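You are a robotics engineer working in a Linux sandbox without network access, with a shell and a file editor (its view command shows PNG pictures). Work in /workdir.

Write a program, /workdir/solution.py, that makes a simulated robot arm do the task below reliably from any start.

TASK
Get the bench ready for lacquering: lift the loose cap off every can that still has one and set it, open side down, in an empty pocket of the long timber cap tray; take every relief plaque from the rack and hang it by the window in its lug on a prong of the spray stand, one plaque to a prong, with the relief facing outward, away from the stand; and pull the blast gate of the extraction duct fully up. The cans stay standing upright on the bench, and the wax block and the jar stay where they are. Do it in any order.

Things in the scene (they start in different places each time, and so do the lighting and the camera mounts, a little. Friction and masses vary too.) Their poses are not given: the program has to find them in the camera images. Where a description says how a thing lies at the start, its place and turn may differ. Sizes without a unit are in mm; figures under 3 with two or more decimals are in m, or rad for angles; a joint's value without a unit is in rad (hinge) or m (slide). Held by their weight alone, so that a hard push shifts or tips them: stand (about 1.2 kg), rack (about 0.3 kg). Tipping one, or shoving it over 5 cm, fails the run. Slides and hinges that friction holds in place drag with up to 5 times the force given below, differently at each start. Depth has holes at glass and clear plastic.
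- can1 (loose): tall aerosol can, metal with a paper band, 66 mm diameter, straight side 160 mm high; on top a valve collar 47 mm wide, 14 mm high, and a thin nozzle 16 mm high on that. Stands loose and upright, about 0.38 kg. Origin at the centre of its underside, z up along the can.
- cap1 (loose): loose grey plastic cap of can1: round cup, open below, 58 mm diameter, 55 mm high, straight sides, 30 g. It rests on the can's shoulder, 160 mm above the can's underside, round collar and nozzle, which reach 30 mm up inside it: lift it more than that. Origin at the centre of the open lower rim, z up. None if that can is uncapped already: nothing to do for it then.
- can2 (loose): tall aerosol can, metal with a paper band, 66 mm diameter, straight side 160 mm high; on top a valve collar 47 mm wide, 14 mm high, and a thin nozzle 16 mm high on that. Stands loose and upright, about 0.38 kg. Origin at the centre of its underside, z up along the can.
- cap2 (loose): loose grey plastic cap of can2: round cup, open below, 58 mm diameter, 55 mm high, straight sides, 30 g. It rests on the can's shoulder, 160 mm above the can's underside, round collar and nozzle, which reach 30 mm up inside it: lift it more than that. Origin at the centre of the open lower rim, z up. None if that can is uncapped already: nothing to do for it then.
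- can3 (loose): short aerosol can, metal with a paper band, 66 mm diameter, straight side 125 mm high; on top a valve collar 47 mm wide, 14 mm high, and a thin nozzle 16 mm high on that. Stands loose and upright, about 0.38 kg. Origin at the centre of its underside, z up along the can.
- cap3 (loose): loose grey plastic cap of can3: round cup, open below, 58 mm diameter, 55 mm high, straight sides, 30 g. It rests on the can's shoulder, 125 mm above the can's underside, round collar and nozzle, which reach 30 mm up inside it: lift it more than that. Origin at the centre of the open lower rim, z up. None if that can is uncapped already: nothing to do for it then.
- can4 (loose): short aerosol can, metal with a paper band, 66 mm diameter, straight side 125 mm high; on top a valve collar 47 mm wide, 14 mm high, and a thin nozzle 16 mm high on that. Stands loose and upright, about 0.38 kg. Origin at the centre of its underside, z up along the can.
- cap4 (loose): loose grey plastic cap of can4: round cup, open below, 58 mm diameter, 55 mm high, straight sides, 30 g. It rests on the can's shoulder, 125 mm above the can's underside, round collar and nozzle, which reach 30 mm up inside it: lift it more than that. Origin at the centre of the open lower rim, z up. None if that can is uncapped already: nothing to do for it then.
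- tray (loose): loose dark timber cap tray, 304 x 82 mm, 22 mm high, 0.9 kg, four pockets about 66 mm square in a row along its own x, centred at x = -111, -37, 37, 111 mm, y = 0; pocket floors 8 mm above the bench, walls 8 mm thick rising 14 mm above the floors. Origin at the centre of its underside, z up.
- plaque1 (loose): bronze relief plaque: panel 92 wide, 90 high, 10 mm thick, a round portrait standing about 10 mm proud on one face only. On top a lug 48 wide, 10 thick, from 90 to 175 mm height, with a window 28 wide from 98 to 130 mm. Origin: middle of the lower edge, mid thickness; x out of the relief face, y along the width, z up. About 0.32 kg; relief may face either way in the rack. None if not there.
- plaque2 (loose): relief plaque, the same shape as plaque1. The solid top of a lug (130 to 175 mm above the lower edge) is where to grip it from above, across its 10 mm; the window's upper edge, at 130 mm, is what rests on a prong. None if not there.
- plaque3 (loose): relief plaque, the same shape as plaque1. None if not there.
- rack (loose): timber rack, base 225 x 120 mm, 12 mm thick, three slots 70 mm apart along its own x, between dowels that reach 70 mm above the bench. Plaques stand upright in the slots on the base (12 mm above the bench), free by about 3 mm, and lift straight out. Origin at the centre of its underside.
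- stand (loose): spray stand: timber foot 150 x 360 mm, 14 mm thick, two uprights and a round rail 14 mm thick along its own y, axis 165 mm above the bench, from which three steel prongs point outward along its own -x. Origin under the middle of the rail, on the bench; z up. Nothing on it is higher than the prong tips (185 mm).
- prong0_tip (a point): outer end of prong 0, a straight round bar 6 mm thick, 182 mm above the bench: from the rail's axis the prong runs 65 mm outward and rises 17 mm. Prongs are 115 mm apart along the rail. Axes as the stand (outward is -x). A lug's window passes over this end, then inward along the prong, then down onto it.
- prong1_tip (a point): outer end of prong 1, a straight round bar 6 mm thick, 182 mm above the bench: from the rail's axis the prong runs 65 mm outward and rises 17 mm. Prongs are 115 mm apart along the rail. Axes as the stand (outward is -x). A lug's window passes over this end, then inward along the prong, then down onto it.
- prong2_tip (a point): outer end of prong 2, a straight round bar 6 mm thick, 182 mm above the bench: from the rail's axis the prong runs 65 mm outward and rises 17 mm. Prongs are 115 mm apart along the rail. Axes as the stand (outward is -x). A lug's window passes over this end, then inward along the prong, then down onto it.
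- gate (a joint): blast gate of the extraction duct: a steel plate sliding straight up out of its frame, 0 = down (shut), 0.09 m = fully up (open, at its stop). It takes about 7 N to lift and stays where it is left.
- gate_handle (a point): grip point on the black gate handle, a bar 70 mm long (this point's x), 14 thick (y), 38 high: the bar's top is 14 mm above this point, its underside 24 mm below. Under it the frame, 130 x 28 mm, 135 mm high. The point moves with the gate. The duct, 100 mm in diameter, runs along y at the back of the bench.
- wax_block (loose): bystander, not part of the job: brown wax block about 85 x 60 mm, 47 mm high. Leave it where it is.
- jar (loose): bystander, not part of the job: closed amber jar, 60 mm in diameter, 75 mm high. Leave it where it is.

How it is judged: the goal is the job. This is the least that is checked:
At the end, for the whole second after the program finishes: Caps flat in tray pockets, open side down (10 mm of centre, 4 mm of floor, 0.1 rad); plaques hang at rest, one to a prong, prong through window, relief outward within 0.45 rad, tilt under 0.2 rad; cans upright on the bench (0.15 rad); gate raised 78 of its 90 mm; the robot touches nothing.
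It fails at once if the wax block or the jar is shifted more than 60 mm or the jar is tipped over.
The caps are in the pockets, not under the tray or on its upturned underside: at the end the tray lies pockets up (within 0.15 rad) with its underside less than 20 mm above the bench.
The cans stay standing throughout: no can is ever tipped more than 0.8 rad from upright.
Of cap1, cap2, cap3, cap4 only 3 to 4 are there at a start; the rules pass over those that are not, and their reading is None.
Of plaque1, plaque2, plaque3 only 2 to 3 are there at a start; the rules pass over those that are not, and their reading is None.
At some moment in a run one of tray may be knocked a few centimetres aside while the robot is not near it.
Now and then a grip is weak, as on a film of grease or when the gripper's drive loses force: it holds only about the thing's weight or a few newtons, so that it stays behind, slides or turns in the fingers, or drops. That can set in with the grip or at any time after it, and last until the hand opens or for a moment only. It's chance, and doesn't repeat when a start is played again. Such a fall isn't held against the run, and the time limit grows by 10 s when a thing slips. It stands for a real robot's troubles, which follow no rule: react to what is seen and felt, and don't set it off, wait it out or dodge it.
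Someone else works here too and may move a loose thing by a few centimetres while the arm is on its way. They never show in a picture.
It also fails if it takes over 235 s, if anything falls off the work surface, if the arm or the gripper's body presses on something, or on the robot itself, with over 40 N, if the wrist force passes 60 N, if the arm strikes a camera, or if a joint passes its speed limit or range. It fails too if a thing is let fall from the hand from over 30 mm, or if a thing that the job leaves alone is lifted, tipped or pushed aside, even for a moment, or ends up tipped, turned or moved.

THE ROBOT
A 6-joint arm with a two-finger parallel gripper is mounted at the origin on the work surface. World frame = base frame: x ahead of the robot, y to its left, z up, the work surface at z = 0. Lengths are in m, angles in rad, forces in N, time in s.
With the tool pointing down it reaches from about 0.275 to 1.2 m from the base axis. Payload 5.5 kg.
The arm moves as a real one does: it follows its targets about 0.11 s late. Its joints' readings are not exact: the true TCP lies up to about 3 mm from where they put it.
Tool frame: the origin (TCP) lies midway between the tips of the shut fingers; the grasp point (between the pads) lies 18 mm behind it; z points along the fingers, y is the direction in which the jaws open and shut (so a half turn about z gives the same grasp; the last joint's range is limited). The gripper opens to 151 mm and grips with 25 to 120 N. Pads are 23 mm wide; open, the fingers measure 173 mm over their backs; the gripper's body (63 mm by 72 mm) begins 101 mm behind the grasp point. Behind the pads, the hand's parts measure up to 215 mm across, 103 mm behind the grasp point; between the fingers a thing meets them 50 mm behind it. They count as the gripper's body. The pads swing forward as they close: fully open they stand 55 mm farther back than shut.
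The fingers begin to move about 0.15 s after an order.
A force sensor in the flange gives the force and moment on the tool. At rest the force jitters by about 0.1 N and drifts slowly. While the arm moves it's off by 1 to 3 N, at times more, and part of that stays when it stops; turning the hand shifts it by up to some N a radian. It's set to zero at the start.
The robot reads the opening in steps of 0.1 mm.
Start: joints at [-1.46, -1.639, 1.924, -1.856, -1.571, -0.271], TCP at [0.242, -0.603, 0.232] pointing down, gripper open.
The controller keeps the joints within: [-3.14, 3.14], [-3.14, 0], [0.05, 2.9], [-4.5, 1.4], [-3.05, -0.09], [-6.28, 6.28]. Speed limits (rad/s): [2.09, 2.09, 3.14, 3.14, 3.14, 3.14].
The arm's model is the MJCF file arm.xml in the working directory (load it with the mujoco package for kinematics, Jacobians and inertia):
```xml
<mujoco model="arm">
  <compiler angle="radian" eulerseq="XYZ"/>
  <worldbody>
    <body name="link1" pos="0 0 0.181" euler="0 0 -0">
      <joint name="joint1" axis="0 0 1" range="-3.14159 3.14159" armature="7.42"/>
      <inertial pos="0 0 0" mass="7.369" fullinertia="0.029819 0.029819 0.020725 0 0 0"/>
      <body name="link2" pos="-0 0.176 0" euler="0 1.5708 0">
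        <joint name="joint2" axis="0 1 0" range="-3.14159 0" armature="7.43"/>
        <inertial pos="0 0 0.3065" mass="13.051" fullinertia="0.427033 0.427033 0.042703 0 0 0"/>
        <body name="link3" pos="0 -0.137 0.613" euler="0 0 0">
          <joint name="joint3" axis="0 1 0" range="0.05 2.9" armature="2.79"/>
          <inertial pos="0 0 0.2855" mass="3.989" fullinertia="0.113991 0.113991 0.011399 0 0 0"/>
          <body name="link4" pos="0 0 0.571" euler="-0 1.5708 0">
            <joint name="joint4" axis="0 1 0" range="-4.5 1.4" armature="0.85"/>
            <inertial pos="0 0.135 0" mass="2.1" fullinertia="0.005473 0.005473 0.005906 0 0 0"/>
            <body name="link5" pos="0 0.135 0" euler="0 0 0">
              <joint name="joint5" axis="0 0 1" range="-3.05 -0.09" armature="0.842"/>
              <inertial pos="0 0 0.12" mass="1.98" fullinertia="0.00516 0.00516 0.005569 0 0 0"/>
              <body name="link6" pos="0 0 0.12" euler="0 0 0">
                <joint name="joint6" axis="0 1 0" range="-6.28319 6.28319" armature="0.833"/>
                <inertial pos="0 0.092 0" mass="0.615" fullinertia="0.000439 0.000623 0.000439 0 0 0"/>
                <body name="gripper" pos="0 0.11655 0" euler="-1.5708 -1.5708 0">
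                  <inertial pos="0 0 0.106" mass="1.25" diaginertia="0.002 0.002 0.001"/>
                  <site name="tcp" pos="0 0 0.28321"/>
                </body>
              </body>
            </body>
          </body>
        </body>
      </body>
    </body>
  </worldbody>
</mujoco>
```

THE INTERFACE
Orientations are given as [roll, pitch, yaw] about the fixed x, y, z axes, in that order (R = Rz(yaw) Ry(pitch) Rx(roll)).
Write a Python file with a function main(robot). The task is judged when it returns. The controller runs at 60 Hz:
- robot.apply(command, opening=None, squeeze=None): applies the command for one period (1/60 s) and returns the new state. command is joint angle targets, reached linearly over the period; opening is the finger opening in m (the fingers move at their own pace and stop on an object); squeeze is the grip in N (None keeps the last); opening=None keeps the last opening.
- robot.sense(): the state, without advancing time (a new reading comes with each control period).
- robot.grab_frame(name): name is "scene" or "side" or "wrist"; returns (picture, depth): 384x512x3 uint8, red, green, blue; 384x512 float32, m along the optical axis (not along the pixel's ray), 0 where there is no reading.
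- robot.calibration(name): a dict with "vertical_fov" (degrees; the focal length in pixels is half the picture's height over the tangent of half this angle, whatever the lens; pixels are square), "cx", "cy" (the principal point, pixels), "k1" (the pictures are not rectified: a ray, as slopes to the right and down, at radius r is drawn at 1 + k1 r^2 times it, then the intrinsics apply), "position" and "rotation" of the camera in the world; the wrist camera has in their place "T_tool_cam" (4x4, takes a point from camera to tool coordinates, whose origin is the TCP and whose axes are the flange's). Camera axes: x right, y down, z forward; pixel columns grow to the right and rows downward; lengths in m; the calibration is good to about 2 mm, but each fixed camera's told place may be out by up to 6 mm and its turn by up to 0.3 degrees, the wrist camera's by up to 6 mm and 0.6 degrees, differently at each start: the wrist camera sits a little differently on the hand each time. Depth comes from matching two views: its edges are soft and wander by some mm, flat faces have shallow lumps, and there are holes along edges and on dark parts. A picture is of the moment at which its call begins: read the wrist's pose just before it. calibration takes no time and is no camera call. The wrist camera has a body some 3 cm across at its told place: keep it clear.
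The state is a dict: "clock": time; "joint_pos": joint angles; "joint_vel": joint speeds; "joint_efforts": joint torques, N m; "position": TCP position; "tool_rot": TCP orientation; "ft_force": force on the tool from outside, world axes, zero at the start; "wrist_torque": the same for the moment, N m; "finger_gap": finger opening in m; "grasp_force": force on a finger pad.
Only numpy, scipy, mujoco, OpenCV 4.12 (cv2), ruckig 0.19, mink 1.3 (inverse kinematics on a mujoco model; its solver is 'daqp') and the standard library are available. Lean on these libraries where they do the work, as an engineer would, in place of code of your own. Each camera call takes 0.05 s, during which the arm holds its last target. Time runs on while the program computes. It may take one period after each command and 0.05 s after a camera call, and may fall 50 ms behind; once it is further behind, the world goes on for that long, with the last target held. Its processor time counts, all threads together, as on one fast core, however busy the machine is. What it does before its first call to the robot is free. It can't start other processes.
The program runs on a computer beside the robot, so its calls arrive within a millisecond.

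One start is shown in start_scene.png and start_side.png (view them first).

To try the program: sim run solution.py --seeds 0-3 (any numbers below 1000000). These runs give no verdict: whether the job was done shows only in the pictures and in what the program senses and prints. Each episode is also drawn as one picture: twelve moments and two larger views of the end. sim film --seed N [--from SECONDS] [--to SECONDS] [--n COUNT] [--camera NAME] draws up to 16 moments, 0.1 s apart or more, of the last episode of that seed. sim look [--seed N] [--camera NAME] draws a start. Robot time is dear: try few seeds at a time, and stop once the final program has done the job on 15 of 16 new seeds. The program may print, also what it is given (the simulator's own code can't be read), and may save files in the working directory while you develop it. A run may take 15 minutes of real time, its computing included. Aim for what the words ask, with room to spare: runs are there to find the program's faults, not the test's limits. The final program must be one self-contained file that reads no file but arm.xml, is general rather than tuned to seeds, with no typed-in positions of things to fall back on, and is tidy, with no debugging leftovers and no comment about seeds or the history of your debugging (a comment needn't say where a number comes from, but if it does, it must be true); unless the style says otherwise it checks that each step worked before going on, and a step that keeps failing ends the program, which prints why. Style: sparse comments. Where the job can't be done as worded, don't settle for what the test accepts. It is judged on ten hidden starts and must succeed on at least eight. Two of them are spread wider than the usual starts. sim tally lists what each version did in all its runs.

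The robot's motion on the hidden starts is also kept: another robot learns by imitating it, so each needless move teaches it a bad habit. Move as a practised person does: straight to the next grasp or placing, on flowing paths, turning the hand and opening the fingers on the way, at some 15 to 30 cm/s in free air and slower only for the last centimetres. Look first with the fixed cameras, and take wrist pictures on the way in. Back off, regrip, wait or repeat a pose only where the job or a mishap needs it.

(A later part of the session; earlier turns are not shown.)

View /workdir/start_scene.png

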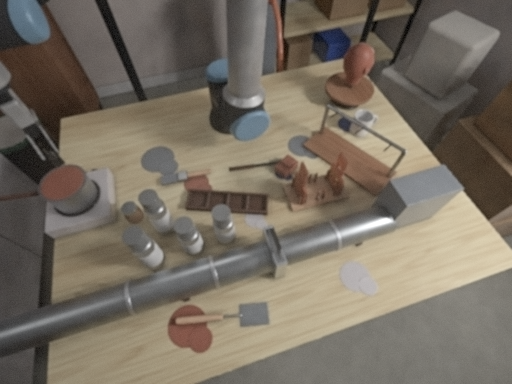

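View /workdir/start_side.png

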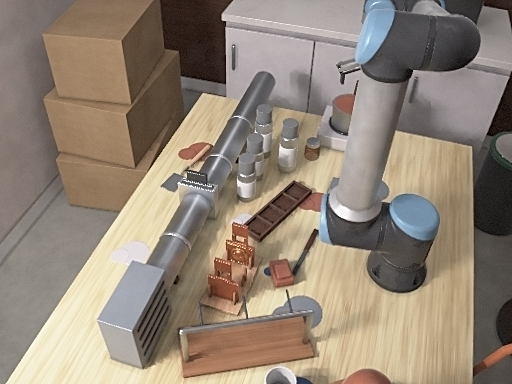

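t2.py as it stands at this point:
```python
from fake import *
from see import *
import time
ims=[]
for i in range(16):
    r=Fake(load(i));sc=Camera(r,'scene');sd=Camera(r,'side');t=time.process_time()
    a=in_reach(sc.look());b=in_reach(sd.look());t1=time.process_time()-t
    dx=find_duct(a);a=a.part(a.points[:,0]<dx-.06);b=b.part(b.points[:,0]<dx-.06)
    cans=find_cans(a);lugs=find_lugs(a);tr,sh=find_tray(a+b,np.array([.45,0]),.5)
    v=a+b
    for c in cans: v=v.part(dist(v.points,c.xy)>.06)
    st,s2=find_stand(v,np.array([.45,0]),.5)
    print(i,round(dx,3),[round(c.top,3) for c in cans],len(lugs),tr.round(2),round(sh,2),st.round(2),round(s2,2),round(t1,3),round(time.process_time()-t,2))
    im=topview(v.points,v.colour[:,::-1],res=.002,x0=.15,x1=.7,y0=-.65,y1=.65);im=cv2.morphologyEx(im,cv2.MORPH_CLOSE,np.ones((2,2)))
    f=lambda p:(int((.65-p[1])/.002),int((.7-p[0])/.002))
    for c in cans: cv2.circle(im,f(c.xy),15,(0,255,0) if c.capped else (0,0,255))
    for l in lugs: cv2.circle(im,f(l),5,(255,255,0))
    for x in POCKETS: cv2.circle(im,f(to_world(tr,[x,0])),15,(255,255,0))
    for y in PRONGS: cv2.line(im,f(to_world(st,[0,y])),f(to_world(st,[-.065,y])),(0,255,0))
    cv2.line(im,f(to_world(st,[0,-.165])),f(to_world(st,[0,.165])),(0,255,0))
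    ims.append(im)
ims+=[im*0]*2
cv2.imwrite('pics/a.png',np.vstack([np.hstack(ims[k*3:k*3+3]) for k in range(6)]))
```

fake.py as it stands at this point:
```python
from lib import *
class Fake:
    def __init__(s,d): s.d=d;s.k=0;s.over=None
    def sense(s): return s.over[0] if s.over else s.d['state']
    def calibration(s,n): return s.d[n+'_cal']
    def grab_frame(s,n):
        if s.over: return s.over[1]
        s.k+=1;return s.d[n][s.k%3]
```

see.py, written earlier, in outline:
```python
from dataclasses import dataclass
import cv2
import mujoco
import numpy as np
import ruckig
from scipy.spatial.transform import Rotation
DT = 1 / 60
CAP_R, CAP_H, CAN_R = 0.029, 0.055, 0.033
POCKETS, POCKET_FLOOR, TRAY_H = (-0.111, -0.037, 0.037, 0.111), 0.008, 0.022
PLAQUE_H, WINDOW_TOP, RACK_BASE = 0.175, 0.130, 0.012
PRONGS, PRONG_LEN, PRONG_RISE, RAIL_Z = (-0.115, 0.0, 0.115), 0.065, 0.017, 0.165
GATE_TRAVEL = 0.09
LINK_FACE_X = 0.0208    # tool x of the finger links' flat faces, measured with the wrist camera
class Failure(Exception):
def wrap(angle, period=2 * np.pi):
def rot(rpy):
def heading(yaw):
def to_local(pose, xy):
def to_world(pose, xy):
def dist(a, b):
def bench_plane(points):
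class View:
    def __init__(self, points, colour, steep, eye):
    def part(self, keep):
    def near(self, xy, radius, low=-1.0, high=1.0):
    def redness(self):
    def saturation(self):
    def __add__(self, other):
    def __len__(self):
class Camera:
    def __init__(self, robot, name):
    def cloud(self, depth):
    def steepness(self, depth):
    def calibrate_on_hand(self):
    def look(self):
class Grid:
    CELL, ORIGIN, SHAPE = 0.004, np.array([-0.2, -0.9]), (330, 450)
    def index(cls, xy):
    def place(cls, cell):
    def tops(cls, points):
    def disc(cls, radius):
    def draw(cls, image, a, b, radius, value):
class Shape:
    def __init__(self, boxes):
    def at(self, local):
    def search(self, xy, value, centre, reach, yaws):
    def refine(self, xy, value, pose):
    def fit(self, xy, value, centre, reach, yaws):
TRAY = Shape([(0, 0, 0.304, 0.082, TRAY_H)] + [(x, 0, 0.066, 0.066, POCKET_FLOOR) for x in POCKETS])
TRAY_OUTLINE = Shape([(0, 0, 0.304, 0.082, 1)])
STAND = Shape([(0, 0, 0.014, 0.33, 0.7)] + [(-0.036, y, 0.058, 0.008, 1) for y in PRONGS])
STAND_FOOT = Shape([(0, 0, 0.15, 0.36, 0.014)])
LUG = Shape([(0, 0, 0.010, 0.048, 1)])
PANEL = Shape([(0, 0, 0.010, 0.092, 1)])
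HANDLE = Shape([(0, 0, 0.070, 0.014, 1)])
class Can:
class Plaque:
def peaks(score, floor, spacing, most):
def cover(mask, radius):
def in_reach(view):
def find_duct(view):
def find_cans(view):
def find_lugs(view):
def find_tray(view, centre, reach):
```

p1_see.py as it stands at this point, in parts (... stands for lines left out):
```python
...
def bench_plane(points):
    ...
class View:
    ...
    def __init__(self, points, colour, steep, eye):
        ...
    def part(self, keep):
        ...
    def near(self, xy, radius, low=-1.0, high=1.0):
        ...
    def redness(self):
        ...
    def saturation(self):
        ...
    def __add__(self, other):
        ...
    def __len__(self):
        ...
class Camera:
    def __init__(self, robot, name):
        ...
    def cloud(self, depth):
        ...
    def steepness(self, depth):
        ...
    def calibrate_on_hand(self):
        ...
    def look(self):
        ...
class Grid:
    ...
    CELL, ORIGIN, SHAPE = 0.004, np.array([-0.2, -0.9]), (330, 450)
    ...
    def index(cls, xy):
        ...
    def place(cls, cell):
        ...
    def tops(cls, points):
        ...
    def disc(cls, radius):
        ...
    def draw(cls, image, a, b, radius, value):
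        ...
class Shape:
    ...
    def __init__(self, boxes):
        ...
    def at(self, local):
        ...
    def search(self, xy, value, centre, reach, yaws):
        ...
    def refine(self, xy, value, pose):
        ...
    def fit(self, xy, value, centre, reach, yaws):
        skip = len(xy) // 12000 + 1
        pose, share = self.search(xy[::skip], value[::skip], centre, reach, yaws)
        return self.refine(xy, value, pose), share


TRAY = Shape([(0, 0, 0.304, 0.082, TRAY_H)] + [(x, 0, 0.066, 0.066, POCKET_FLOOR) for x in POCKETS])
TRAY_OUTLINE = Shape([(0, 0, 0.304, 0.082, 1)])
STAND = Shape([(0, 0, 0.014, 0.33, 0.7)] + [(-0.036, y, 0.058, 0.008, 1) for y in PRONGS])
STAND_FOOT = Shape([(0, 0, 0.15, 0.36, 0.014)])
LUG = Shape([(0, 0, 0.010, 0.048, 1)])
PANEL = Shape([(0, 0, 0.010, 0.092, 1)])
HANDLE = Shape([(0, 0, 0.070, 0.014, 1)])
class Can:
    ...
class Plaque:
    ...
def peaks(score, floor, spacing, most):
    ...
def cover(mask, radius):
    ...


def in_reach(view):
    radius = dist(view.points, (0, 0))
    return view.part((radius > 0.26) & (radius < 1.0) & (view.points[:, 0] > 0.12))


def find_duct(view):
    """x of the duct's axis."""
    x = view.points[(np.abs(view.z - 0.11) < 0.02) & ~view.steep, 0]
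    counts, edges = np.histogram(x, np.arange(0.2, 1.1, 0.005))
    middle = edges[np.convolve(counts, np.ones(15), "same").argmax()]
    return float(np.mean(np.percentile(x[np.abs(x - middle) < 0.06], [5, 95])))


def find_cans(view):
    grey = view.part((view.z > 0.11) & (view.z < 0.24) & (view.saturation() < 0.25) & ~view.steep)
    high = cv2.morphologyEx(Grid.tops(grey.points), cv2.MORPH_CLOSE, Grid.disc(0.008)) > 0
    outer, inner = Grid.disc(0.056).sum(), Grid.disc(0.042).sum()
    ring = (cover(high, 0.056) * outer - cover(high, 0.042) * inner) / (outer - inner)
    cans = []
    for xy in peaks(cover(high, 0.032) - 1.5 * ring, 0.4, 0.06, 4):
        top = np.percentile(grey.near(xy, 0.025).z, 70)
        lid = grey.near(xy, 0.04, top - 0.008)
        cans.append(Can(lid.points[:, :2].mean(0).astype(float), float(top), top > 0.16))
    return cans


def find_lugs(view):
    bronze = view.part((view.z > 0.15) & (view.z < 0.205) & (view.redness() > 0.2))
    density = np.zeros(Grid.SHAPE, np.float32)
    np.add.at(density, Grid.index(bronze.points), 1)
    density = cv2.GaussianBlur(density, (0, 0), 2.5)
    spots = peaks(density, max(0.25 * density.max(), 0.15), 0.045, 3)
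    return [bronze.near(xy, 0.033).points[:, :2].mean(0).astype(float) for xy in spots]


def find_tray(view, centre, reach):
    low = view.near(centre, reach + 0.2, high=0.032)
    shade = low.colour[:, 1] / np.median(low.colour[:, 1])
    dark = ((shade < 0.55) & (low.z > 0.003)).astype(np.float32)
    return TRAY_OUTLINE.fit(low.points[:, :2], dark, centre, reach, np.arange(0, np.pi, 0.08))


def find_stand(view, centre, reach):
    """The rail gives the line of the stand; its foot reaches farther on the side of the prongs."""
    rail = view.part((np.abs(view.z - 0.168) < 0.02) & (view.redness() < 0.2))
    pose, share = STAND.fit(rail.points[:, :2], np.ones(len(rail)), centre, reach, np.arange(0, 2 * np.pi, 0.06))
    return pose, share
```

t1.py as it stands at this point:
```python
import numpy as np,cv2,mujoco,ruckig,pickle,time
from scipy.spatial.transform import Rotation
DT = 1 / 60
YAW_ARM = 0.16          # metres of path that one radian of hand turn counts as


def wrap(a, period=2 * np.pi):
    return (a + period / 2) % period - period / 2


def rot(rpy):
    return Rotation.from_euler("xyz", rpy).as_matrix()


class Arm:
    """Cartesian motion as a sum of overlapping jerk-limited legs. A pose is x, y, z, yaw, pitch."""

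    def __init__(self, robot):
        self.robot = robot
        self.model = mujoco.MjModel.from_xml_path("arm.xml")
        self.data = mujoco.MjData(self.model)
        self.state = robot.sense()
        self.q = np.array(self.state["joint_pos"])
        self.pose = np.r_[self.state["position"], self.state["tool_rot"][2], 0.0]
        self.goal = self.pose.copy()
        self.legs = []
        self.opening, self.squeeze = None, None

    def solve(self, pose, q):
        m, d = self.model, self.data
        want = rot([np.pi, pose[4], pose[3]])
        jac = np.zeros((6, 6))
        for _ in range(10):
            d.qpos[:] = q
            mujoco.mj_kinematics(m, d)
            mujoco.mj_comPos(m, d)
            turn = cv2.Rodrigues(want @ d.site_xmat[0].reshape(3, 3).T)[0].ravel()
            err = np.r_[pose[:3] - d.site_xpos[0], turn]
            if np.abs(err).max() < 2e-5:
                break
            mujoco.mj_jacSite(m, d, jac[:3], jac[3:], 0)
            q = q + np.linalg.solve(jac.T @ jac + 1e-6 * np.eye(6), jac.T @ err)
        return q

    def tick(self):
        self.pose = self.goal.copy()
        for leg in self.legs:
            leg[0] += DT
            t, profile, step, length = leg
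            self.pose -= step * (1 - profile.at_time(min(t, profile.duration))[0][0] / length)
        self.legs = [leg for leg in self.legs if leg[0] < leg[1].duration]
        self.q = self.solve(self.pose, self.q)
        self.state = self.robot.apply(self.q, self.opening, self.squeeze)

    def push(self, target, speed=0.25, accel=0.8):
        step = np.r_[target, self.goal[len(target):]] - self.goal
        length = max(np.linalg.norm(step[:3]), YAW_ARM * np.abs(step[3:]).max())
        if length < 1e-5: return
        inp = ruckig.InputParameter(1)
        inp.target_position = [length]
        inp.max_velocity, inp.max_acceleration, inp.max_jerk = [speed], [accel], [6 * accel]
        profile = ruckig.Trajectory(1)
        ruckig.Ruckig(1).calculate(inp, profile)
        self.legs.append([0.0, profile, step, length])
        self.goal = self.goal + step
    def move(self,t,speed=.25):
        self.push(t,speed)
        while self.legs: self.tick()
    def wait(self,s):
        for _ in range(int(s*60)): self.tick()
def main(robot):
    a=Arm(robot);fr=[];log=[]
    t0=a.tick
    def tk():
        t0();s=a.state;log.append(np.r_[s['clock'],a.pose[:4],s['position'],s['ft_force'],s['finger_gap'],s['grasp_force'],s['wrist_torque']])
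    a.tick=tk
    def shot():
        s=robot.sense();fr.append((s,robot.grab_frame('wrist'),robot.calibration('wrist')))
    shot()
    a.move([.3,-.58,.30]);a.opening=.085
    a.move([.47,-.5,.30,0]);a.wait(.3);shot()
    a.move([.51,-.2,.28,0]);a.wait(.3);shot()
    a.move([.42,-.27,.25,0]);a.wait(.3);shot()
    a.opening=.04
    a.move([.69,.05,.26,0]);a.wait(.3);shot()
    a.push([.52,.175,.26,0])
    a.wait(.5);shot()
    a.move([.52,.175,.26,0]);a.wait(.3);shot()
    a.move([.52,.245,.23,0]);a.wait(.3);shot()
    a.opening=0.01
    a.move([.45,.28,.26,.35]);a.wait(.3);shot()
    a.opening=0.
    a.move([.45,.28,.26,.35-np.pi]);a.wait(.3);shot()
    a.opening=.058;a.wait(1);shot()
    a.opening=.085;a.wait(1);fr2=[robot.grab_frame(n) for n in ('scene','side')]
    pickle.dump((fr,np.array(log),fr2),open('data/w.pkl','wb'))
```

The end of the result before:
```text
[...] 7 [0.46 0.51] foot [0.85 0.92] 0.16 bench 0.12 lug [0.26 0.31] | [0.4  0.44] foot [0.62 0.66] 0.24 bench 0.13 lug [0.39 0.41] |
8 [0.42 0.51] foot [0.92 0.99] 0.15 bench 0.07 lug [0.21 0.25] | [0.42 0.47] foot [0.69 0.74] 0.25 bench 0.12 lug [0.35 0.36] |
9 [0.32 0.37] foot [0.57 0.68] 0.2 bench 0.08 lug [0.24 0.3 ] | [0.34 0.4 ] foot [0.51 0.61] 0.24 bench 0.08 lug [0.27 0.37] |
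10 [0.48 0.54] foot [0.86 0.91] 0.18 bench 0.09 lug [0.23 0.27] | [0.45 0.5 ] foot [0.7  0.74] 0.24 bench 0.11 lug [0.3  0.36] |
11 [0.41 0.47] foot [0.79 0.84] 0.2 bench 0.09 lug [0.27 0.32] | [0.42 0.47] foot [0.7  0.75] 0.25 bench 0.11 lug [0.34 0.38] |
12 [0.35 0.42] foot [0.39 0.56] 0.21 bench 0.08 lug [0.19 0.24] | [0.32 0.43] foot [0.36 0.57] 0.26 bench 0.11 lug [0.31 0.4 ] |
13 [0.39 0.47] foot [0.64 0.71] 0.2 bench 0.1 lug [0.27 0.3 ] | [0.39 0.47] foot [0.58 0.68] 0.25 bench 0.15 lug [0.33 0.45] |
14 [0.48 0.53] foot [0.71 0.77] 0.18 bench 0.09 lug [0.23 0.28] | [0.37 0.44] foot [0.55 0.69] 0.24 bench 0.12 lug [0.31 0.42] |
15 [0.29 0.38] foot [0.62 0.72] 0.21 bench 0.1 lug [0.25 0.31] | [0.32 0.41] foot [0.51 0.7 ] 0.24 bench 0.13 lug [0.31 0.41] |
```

```bash
cd /workdir; python - <<'E'
s=open('p1_see.py').read()
s=s[:s.index('def find_cans')]
s=s.replace('''def find_duct(view):''','''def slender(view):
    """The view without what is both tall and wide."""
    tall = cv2.morphologyEx(Grid.tops(view.points[view.z > 0.14]), cv2.MORPH_CLOSE, Grid.disc(0.006)) > 0
    bulky = cv2.morphologyEx(tall.astype(np.uint8), cv2.MORPH_OPEN, Grid.disc(0.02))
    return view.part(cv2.dilate(bulky, Grid.disc(0.024))[Grid.index(view.points)] == 0)


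def find_duct(view):''')
s+='''def find_cans(view):
    grey = view.part((view.z > 0.11) & (view.z < 0.24) & (view.saturation() < 0.25) & ~view.steep)
    high = cv2.morphologyEx(Grid.tops(grey.points), cv2.MORPH_CLOSE, Grid.disc(0.008)) > 0
    outer, inner = Grid.disc(0.056).sum(), Grid.disc(0.042).sum()
    ring = (cover(high, 0.056) * outer - cover(high, 0.042) * inner) / (outer - inner)
    cans = []
    for xy in peaks(cover(high, 0.032) - 1.5 * ring, 0.4, 0.06, 4):
        top = float(np.percentile(grey.near(xy, 0.025).z, 70))
        lid = grey.near(xy, 0.04, top - 0.008)
        cans.append(Can(lid.points[:, :2].mean(0).astype(float), top, top > 0.175))
    return cans


def measure_can(view, can):
    """The can near its last known place, from a wrist view; None unless its whole top shows."""
    tops = view.near(can.xy, 0.10, can.top - 0.016, can.top + 0.016)
    tops = tops.part(~tops.steep & (tops.saturation() < 0.25))
    spots = peaks(cover(Grid.tops(tops.points) > 0, 0.026), 0.6, 0.06, 3)
    if not spots:
        return None
    xy = min(spots, key=lambda spot: dist(spot, can.xy))
    top = float(np.median(tops.near(xy, 0.024).z))
    lid = view.near(xy, 0.042, top - 0.004, top + 0.004).points[:, :2]
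    xy, radius = fit_disc(lid)
    if not 0.019 < radius < 0.034 or dist(xy, can.xy) > 0.07:
        return None
    nozzle = len(view.near(xy, 0.012, top + 0.004)) > 8
    return Can(xy, top, radius > 0.0255 and top > 0.17 and not nozzle)


def fit_disc(xy):
    """Centre and radius of a filled disc of points; radius 0 if it is cut off."""
    if len(xy) < 60:
        return np.zeros(2), 0.0
    hull = cv2.convexHull((xy * 1000).astype(np.float32))
    m = cv2.moments(hull)
    centre = np.array([m["m10"], m["m01"]]) / max(m["m00"], 1)
    radius = np.sqrt(m["m00"] / np.pi)
    whole = cv2.pointPolygonTest(hull, tuple(centre), True) > radius - 3.5
    return centre / 1000, radius / 1000 * whole


def find_lugs(view):
    bronze = view.part((view.z > 0.15) & (view.z < 0.205) & (view.redness() > 0.2))
    density = np.zeros(Grid.SHAPE, np.float32)
    np.add.at(density, Grid.index(bronze.points), 1)
    density = cv2.GaussianBlur(density, (0, 0), 2.5)
    spots = peaks(density, max(0.25 * density.max(), 0.15), 0.045, 3)
    return [bronze.near(xy, 0.033).points[:, :2].mean(0).astype(float) for xy in spots]


def measure_plaques(view, centre):
    """The plaques that stand in the rack, from a wrist view."""
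    view = view.near(centre, 0.26, 0.02, 0.2)
    bronze = view.part(view.redness() > 0.15)
    tops = bronze.part((np.abs(bronze.z - RACK_BASE - PLAQUE_H) < 0.007) & ~bronze.steep)
    plaques = []
    for xy in peaks(cover(Grid.tops(tops.points) > 0, 0.026), 0.09, 0.05, 3):
        lug = bronze.near(xy, 0.04, 0.165).points[:, :2]
        (x, y), (a, b), angle = cv2.minAreaRect(lug * 1000)
        if not (38 < max(a, b) < 60 and min(a, b) < 24):
            continue
        pose = np.array([x / 1000, y / 1000, np.radians(angle) + (np.pi / 2 if a > b else 0)])
        edge = bronze.near(pose, 0.055, 0.09, 0.108)
        edge = edge.points[np.abs(to_local(pose, edge.points)[:, 0]) < 0.018, :2]
        lug = bronze.near(pose, 0.035, 0.177).points[:, :2]
        pose = LUG.refine(lug, np.ones(len(lug)), pose)
        panel = PANEL.refine(edge, np.ones(len(edge)), pose)
        pose[2] = (pose[2] + panel[2]) / 2
        plaques.append(Plaque(pose, relief_evidence(view, np.r_[panel[:2], pose[2]], RACK_BASE)))
    return plaques


def relief_evidence(view, pose, bottom):
    """Positive if the portrait stands out along the pose's heading, negative if on the other face."""
    middle = view.near(pose, 0.035, bottom + 0.022, bottom + 0.068)
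    out, along = to_local(pose, middle.points).T
    eye = to_local(pose, view.eye)[0]
    evidence = 0.0
    for side in (1, -1):
        if side * eye > -0.02:
            offset = side * out[np.abs(along) < 0.016]
            evidence += side * np.sum((offset > 0.0095) & (offset < 0.019))
            if side * eye > 0.04:
                evidence -= side * np.sum((offset > 0.001) & (offset < 0.0075))
    return float(evidence)


def find_tray(views, stand):
    xy, dark = [], []
    for view in views:
        low = view.part((view.z < 0.032) & (np.abs(to_local(stand, view.points) + [0.03, 0]) > [0.09, 0.2]).any(1))
        shade = low.colour[:, 1] / np.median(low.colour[:, 1])
        xy.append(low.points[:, :2])
        dark.append(np.clip((0.85 - shade) / 0.3, 0, 1) * np.clip(low.z / 0.008, 0, 1))
    xy, dark = np.concatenate(xy), np.concatenate(dark)
    return TRAY_OUTLINE.fit(xy, dark, np.median(xy, axis=0), 0.6, np.arange(0, np.pi, 0.08), 10 ** 6)


def measure_tray(view, tray):
    low = view.near(tray, 0.24, high=0.028)
    low = low.part(~low.steep)
    return TRAY.fit(low.points[:, :2], np.maximum(low.z, 0), tray, 0.06, tray[2] + np.arange(-5, 6) * 0.06)


def rail_points(view):
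    return view.points[(np.abs(view.z - 0.171) < 0.019) & (view.redness() < 0.13), :2]


def find_stand(view):
    """The foot gives the place of the stand; the rail lies behind the foot's middle."""
    low = view.part((view.z < 0.03) & ~view.steep)
    foot, share = STAND_FOOT.fit(low.points[:, :2], np.minimum(low.z, 0.016), np.median(low.points, axis=0), 0.6,
                                 np.arange(0, np.pi, 0.08), 10 ** 6)
    across, along = to_local(foot, rail_points(slender(view))).T
    behind = np.median(across[(np.abs(across) < 0.07) & (np.abs(along) < 0.15)])
    return np.r_[to_world(foot, [behind, 0]), foot[2] + (np.pi if behind < 0 else 0)], share


def measure_stand(view, stand):
    view = view.near(stand, 0.24, 0.15, 0.19)
    rail = rail_points(view.part(~view.steep))
    pose, share = STAND.fit(rail, np.ones(len(rail)), stand, 0.052, stand[2] + np.arange(-5, 6) * 0.06)
    out, along = to_local(pose, rail).T
    on_prong = (np.abs(out + 0.04) < 0.025) & (np.abs(wrap(along, PRONGS[2])) < 0.005)
    return pose, share * (on_prong.sum() > 25)


def find_handle(view, duct_x):
    view = slender(view)
    top = view.points[(np.abs(view.points[:, 0] - duct_x) < 0.04) & (view.z > 0.16) & ~view.steep]
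    if len(top) < 8:
        raise Failure("the gate handle is not to be seen")
    counts, edges = np.histogram(top[:, 1], np.arange(-1, 1, 0.02))
    top = top[np.abs(top[:, 1] - edges[counts.argmax()] - 0.01) < 0.025]
    return np.array([duct_x, np.median(top[:, 1]), 0.0]), float(np.percentile(top[:, 2], 85))


def measure_handle(view, handle):
    view = view.near(handle, 0.06, 0.155, 0.32)
    flat = view.z[~view.steep]
    if len(flat) < 60:
        raise Failure("the wrist camera does not show the gate handle")
    top = float(np.percentile(flat, 75))
    xy = view.points[view.z > top - 0.008, :2]
    return HANDLE.fit(xy, np.ones(len(xy)), handle, 0.03, handle[2] + np.array([-0.1, 0, 0.1]))[0], top


'''
s=s.replace('''yaws):
        skip = len(xy) // 12000 + 1''','''yaws, most=15000):
        skip = len(xy) // most + 1''')
open('p1_see.py','w').write(s)
s=open('t2.py').read()
a=s.index('    dx=find');b=s.index('    print(i')
s=s[:a]+'''    dx=find_duct(a);h=find_handle(a,dx);a=a.part(a.points[:,0]<dx-.06);b=b.part(b.points[:,0]<dx-.06)
    cans=find_cans(a);lugs=find_lugs(slender(a));v=a+b
    st,s2=find_stand(v);tr,sh=find_tray([a,b],st)
'''+s[b:].replace('print(i,','print(i,h[0][1].round(3),round(h[1],3),')
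open('t2.py','w').write(s)
E
cat p0_head.py p1_see.py > see.py; python t2.py; cat > t4.py <<'E'
from fake import *
from see import *
import time
np.set_printoptions(precision=4,suppress=True,linewidth=200)
r=Fake(load(0));w=Camera(r,'wrist');p=w.place.copy();w.calibrate_on_hand();print(w.place-p)
a=in_reach(Camera(r,'scene').look());a=a.part(a.points[:,0]<.63);cans=find_cans(a)
fr,_,_=pickle.load(open('data/w.pkl','rb'))
def T(f,*a):
    t=time.process_time();o=f(*a);return o,round(time.process_time()-t,3)
print(cans)
for k,f in enumerate(fr):
    r.over=f;v,t=T(w.look);print('--',k,t)
    for c in cans:
        o=T(measure_can,v,c)
        if o[0]: print(o)
    if k in(1,2,3): print(T(measure_tray,v,np.array([.41,-.27,2.04])))
    if k>3: print(T(measure_plaques,v,[.52,.17]))
    if k>6: print(T(measure_stand,v,np.array([.42,.39,1.96])))
    if k in(4,5): print(T(measure_handle,v,np.array([.69,.05,0])))
E
python t4.py
```

View /workdir/pics/a.png

```text
0 0.049 0.192 0.692 [0.216, 0.179, 0.216, 0.14] 3 [ 0.41 -0.27  2.04] 0.8 [0.42 0.39 1.96] 0.81 0.14 0.96
1 -0.028 0.182 0.699 [0.216, 0.18, 0.181, 0.174] 2 [ 0.44 -0.19  1.49] 0.8 [0.43 0.3  1.97] 0.73 0.128 1.12
2 -0.03 0.193 0.702 [0.18, 0.213, 0.215, 0.179] 2 [ 0.44 -0.15  1.66] 0.68 [0.43 0.31 2.16] 0.78 0.184 1.01
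3 0.005 0.186 0.69 [0.214, 0.217, 0.18, 0.14] 2 [ 0.41 -0.26  2.04] 0.7 [0.44 0.3  2.  ] 0.8 0.103 0.92
4 0.026 0.173 0.694 [0.179, 0.17, 0.214, 0.178] 3 [ 0.44 -0.14  1.58] 0.68 [0.45 0.32 1.98] 0.85 0.1 0.92
5 0.04 0.183 0.689 [0.214, 0.178, 0.179, 0.214] 2 [ 0.36 -0.23  1.28] 0.8 [0.34 0.44 2.21] 0.72 0.114 0.96
6 -0.028 0.176 0.704 [0.215, 0.178, 0.179, 0.172] 3 [ 0.43 -0.13  1.61] 0.64 [0.45 0.31 2.08] 0.81 0.104 0.93
7 0.007 0.179 0.697 [0.216, 0.217, 0.18, 0.18] 2 [ 0.43 -0.17  1.58] 0.71 [0.45 0.34 2.02] 0.66 0.113 0.95
8 0.001 0.193 0.698 [0.18, 0.215, 0.213, 0.179] 2 [ 0.35 -0.24  1.48] 0.67 [0.44 0.33 2.18] 0.81 0.101 0.92
9 -0.007 0.178 0.689 [0.179, 0.215, 0.181, 0.173] 2 [ 0.37 -0.2   1.17] 0.72 [0.44 0.34 2.06] 0.83 0.104 0.93
10 -0.008 0.175 0.704 [0.215, 0.215, 0.18, 0.18] 3 [ 0.44 -0.16  1.54] 0.68 [0.47 0.31 1.97] 0.85 0.111 0.97
11 0.016 0.18 0.701 [0.213, 0.213, 0.179, 0.178] 3 [ 0.45 -0.16  1.64] 0.64 [0.44 0.33 1.95] 0.79 0.128 0.96
12 0.041 0.189 0.705 [0.215, 0.18, 0.216, 0.179] 2 [ 0.43 -0.13  1.56] 0.81 [0.44 0.39 1.98] 0.81 0.118 0.95
13 0.057 0.185 0.702 [0.213, 0.18, 0.179, 0.215] 3 [ 0.42 -0.16  1.54] 0.7 [0.45 0.34 2.01] 0.76 0.107 0.94
14 -0.026 0.185 0.699 [0.213, 0.214, 0.179, 0.18] 3 [ 0.44 -0.16  1.49] 0.73 [0.45 0.31 1.98] 0.71 0.111 1.03
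15 0.054 0.185 0.695 [0.18, 0.215, 0.173, 0.179] 2 [ 0.39 -0.18  2.27] 0.8 [0.39 0.42 1.96] 0.82 0.224 1.04
[ 0.0026 -0.0012  0.    ]
[Can(xy=array([ 0.4755, -0.5155]), top=0.18013983964920044, capped=True), Can(xy=array([ 0.555 , -0.2862]), top=0.13989722728729248, capped=False), Can(xy=array([ 0.575, -0.116]), top=0.2172347754240036, capped=True), Can(xy=array([ 0.5149, -0.2018]), top=0.21623578667640686, capped=True)]
-- 0 0.118
-- 1 0.094
(Can(xy=array([ 0.4766, -0.5193]), top=0.1800440549850464, capped=True), 0.099)
(Can(xy=array([ 0.5568, -0.2901]), top=0.13840733468532562, capped=np.False_), 0.11)
((array([ 0.4184, -0.2752,  2.0244]), np.float32(1.0122074)), 0.117)
-- 2 0.097
(Can(xy=array([ 0.5528, -0.2896]), top=0.13884583115577698, capped=np.False_), 0.11)
(Can(xy=array([ 0.5751, -0.1189]), top=0.21539995074272156, capped=True), 0.097)
(Can(xy=array([ 0.5134, -0.203 ]), top=0.21511298418045044, capped=True), 0.109)
((array([ 0.416 , -0.276 ,  2.0195]), np.float32(0.7887166)), 0.082)
-- 3 0.036
(Can(xy=array([ 0.5131, -0.2043]), top=0.21528640389442444, capped=True), 0.11)
((array([ 0.4159, -0.2771,  2.0225]), np.float32(0.87445915)), 0.136)
-- 4 0.037
(Can(xy=array([ 0.5729, -0.1168]), top=0.21521390974521637, capped=True), 0.098)
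([], 0.075)
((array([0.6951, 0.0527, 0.0184]), 0.19212014973163605), 0.014)
-- 5 0.057
(Can(xy=array([ 0.5722, -0.117 ]), top=0.2154281586408615, capped=True), 0.11)
([Plaque(pose=array([0.5313, 0.1041, 1.6395]), relief=88.0)], 0.07)
((array([ 0.6942,  0.0525, -0.0171]), 0.1922997534275055), 0.013)
-- 6 0.042
([Plaque(pose=array([0.5271, 0.1044, 1.6006]), relief=-21.0), Plaque(pose=array([0.5212, 0.2416, 1.6149]), relief=101.0), Plaque(pose=array([0.5246, 0.1733, 1.6383]), relief=57.0)], 0.104)
-- 7 0.041
([Plaque(pose=array([0.5235, 0.1752, 1.5854]), relief=-29.0), Plaque(pose=array([0.5266, 0.1055, 1.6113]), relief=135.0), Plaque(pose=array([0.5208, 0.2431, 1.6716]), relief=16.0)], 0.106)
((array([0.4302, 0.3852, 1.9316]), np.float32(0.0)), 0.07)
-- 8 0.037
([Plaque(pose=array([0.5186, 0.2441, 1.6058]), relief=-127.0), Plaque(pose=array([0.5217, 0.1744, 1.6165]), relief=61.0)], 0.105)
((array([0.4271, 0.3833, 1.9437]), np.float32(0.8993889)), 0.07)
-- 9 0.041
([], 0.091)
((array([0.4284, 0.3837, 1.9428]), np.float32(1.2551923)), 0.072)
-- 10 0.043
([Plaque(pose=array([0.5248, 0.1046, 1.6263]), relief=-65.0)], 0.106)
((array([0.4279, 0.3842, 1.9464]), np.float32(0.8248489)), 0.07)
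```

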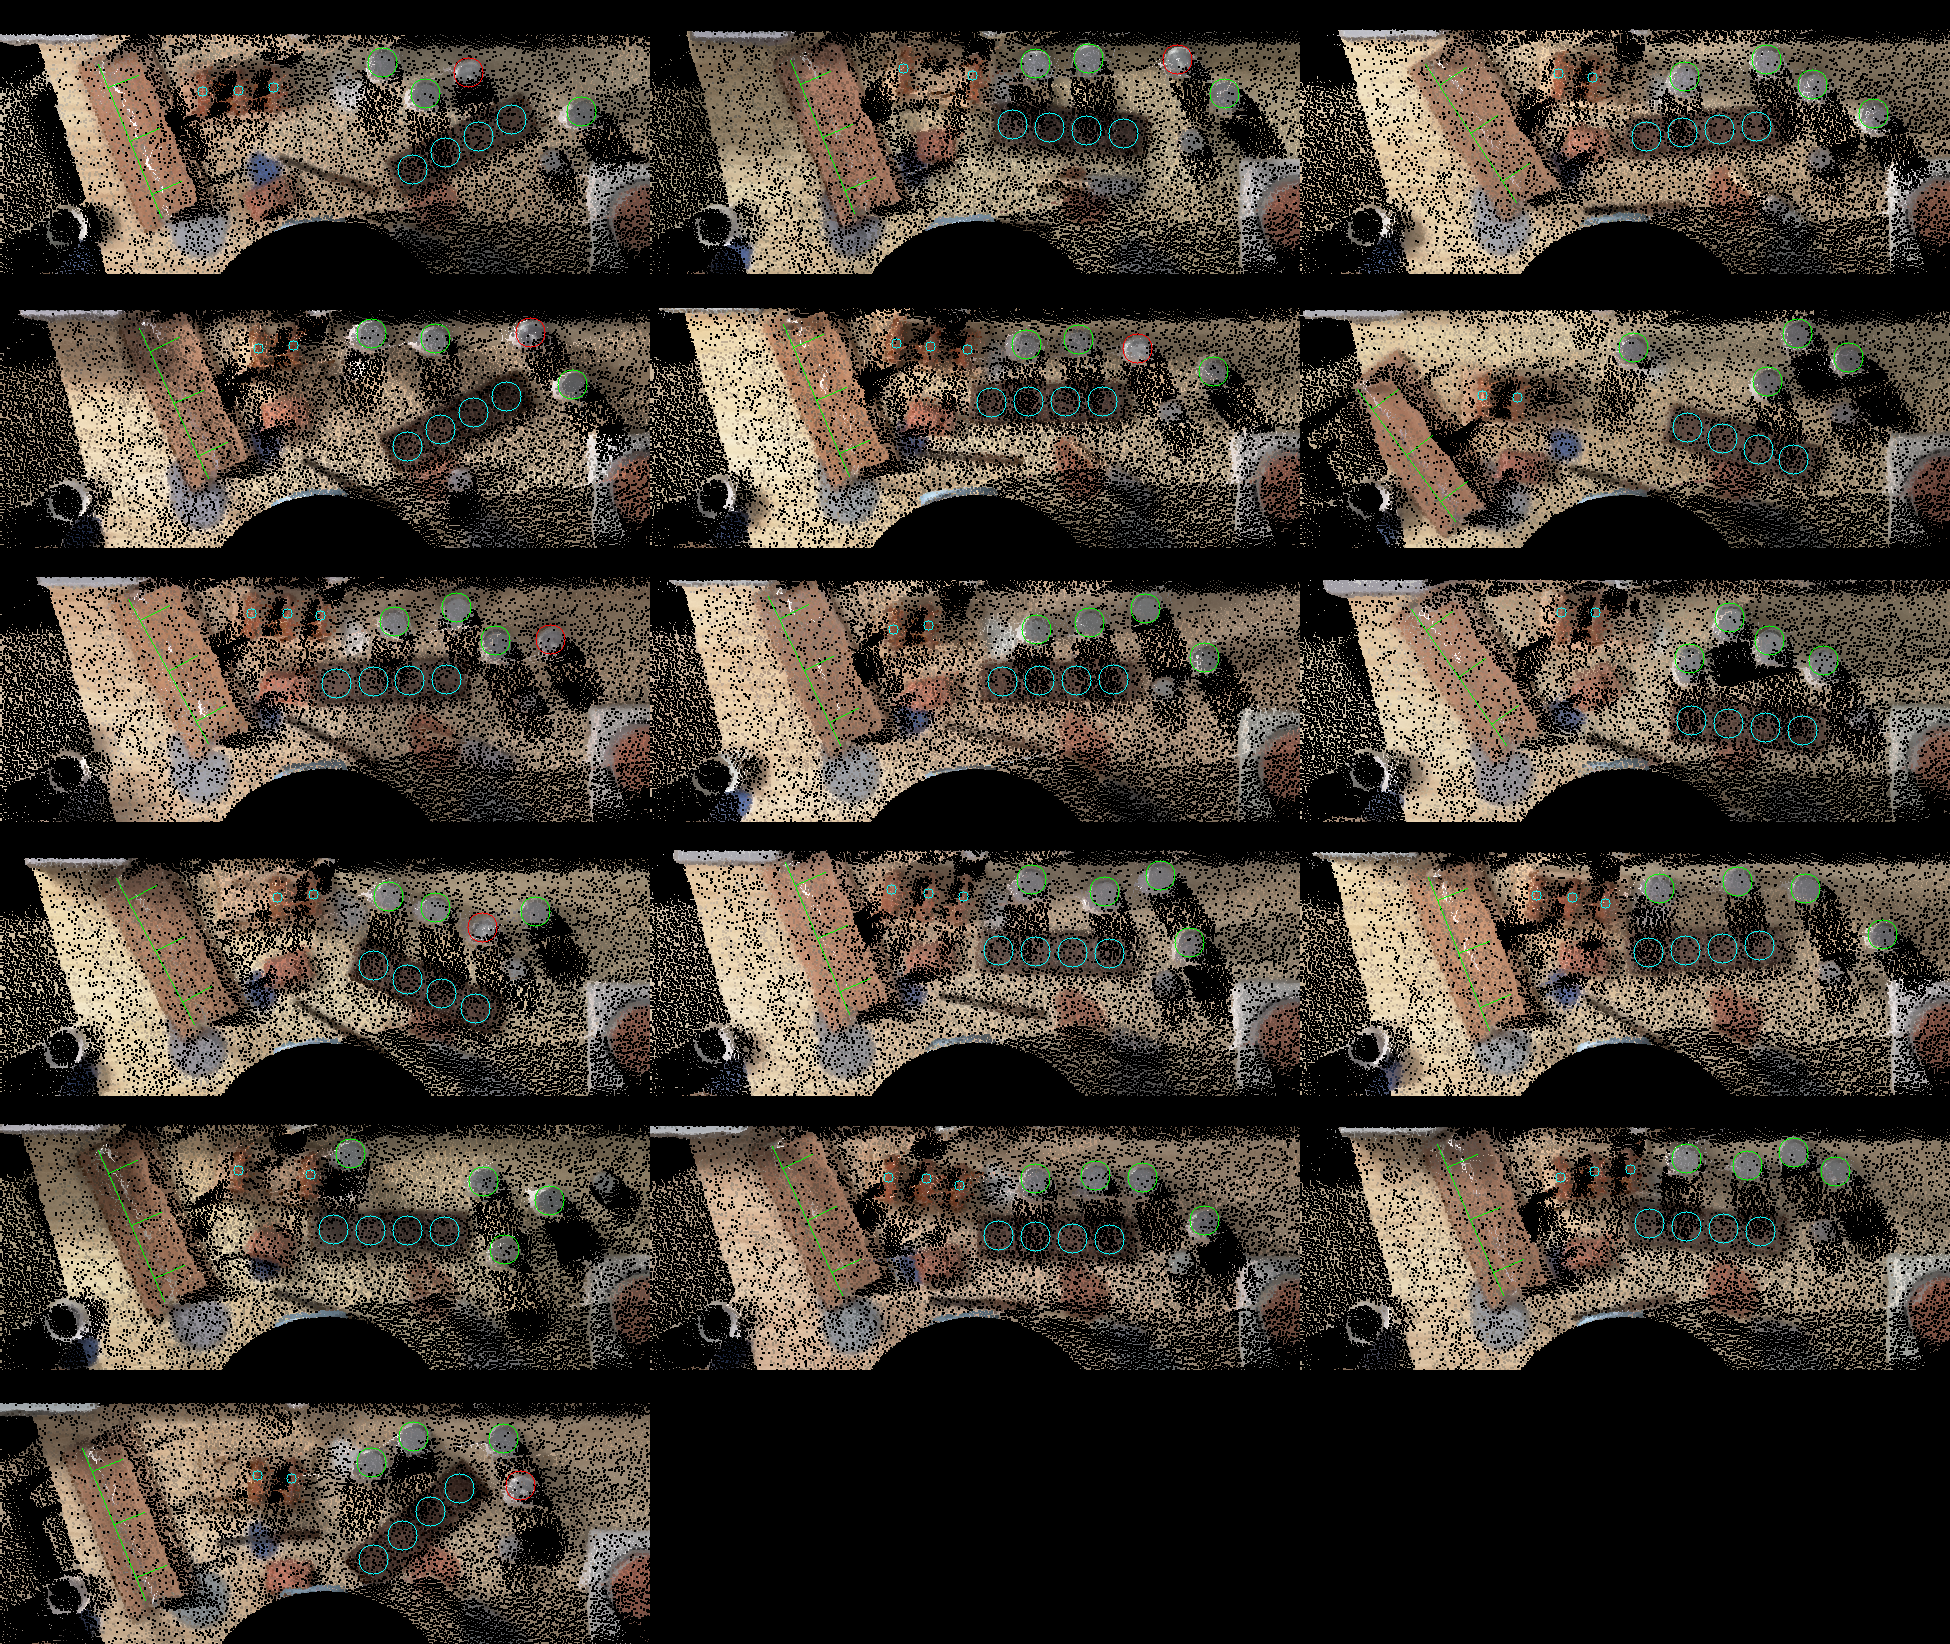

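```bash
cd /workdir; cat > t5.py <<'E'
from fake import *
from see import *
r=Fake(load(0));w=Camera(r,'wrist');w.calibrate_on_hand()
fr,_,_=pickle.load(open('data/w.pkl','rb'))
ims=[]
for k in (6,7,8):
    r.over=fr[k];v=w.look()
    for p in ([.527,.1045,1.615],[.524,.174,1.615],[.521,.243,1.615]):
        p=np.array(p);L=to_local(p,v.points)*1e3;z=v.z*1e3
        m=abs(L[:,1])<16;m2=(abs(L[:,1])>27)&(abs(L[:,1])<44)
        im=plot([(L[m2,0],z[m2]),(L[m&v.steep,0],z[m&v.steep]),(L[m&~v.steep,0],z[m&~v.steep])],(400,600),(-35,35),(0,200),2)
        cv2.putText(im,str(to_local(p,v.eye).round(3)),(100,20),0,.5,(0,0,0));ims.append(im)
ims.append(im*0)
cv2.imwrite('pics/a.png',np.vstack([np.hstack(ims[:5]),np.hstack(ims[5:])]))
import cProfile
def f():
    for _ in range(10):
        r.over=fr[3];v=w.look();measure_tray(v,np.array([.41,-.27,2.04]));measure_can(v,Can(np.array([.51,-.2]),.215,True))
cProfile.run('f()',sort='tottime')
E
OMP_NUM_THREADS=1 python t5.py | head -30; env | grep -i thread
```

View /workdir/pics/a.png

```text
         15004 function calls (14994 primitive calls) in 1.348 seconds

   Ordered by: internal time

   ncalls  tottime  percall  cumtime  percall filename:lineno(function)
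      220    0.679    0.003    0.679    0.003 {matchTemplate}
       10    0.227    0.023    0.227    0.023 {filter2D}
       10    0.093    0.009    0.156    0.016 see.py:137(look)
       10    0.042    0.004    0.755    0.076 see.py:211(search)
       50    0.038    0.001    0.060    0.001 see.py:77(near)
      270    0.035    0.000    0.036    0.000 see.py:37(to_local)
       70    0.033    0.000    0.037    0.001 see.py:73(part)
       10    0.032    0.003    0.032    0.003 see.py:114(cloud)
       50    0.031    0.001    0.031    0.001 {remap}
       10    0.025    0.002    0.116    0.012 see.py:229(refine)
       50    0.022    0.000    0.064    0.001 see.py:207(at)
      620    0.011    0.000    0.011    0.000 {method 'reduce' of 'numpy.ufunc' objects}
      740    0.008    0.000    0.008    0.000 {method 'astype' of 'numpy.ndarray' objects}
      410    0.007    0.000    0.007    0.000 {method 'reshape' of 'numpy.ndarray' objects}
       10    0.006    0.001    0.015    0.002 see.py:54(bench_plane)
       10    0.005    0.001    0.010    0.001 see.py:117(steepness)
       90    0.004    0.000    0.004    0.000 {method 'nonzero' of 'numpy.ndarray' objects}
      180    0.004    0.000    0.006    0.000 _index_tricks_impl.py:344(__getitem__)
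       40    0.004    0.000    0.005    0.000 _linalg.py:2442(lstsq)
       20    0.004    0.000    0.004    0.000 {dilate}
       10    0.003    0.000    0.003    0.000 {convexHull}
     1580    0.003    0.000    0.003    0.000 {built-in method numpy.array}
       10    0.002    0.000    0.002    0.000 {erode}
      110    0.002    0.000    0.003    0.000 see.py:42(to_world)
      380    0.002    0.000    0.002    0.000 see.py:33(heading)
```

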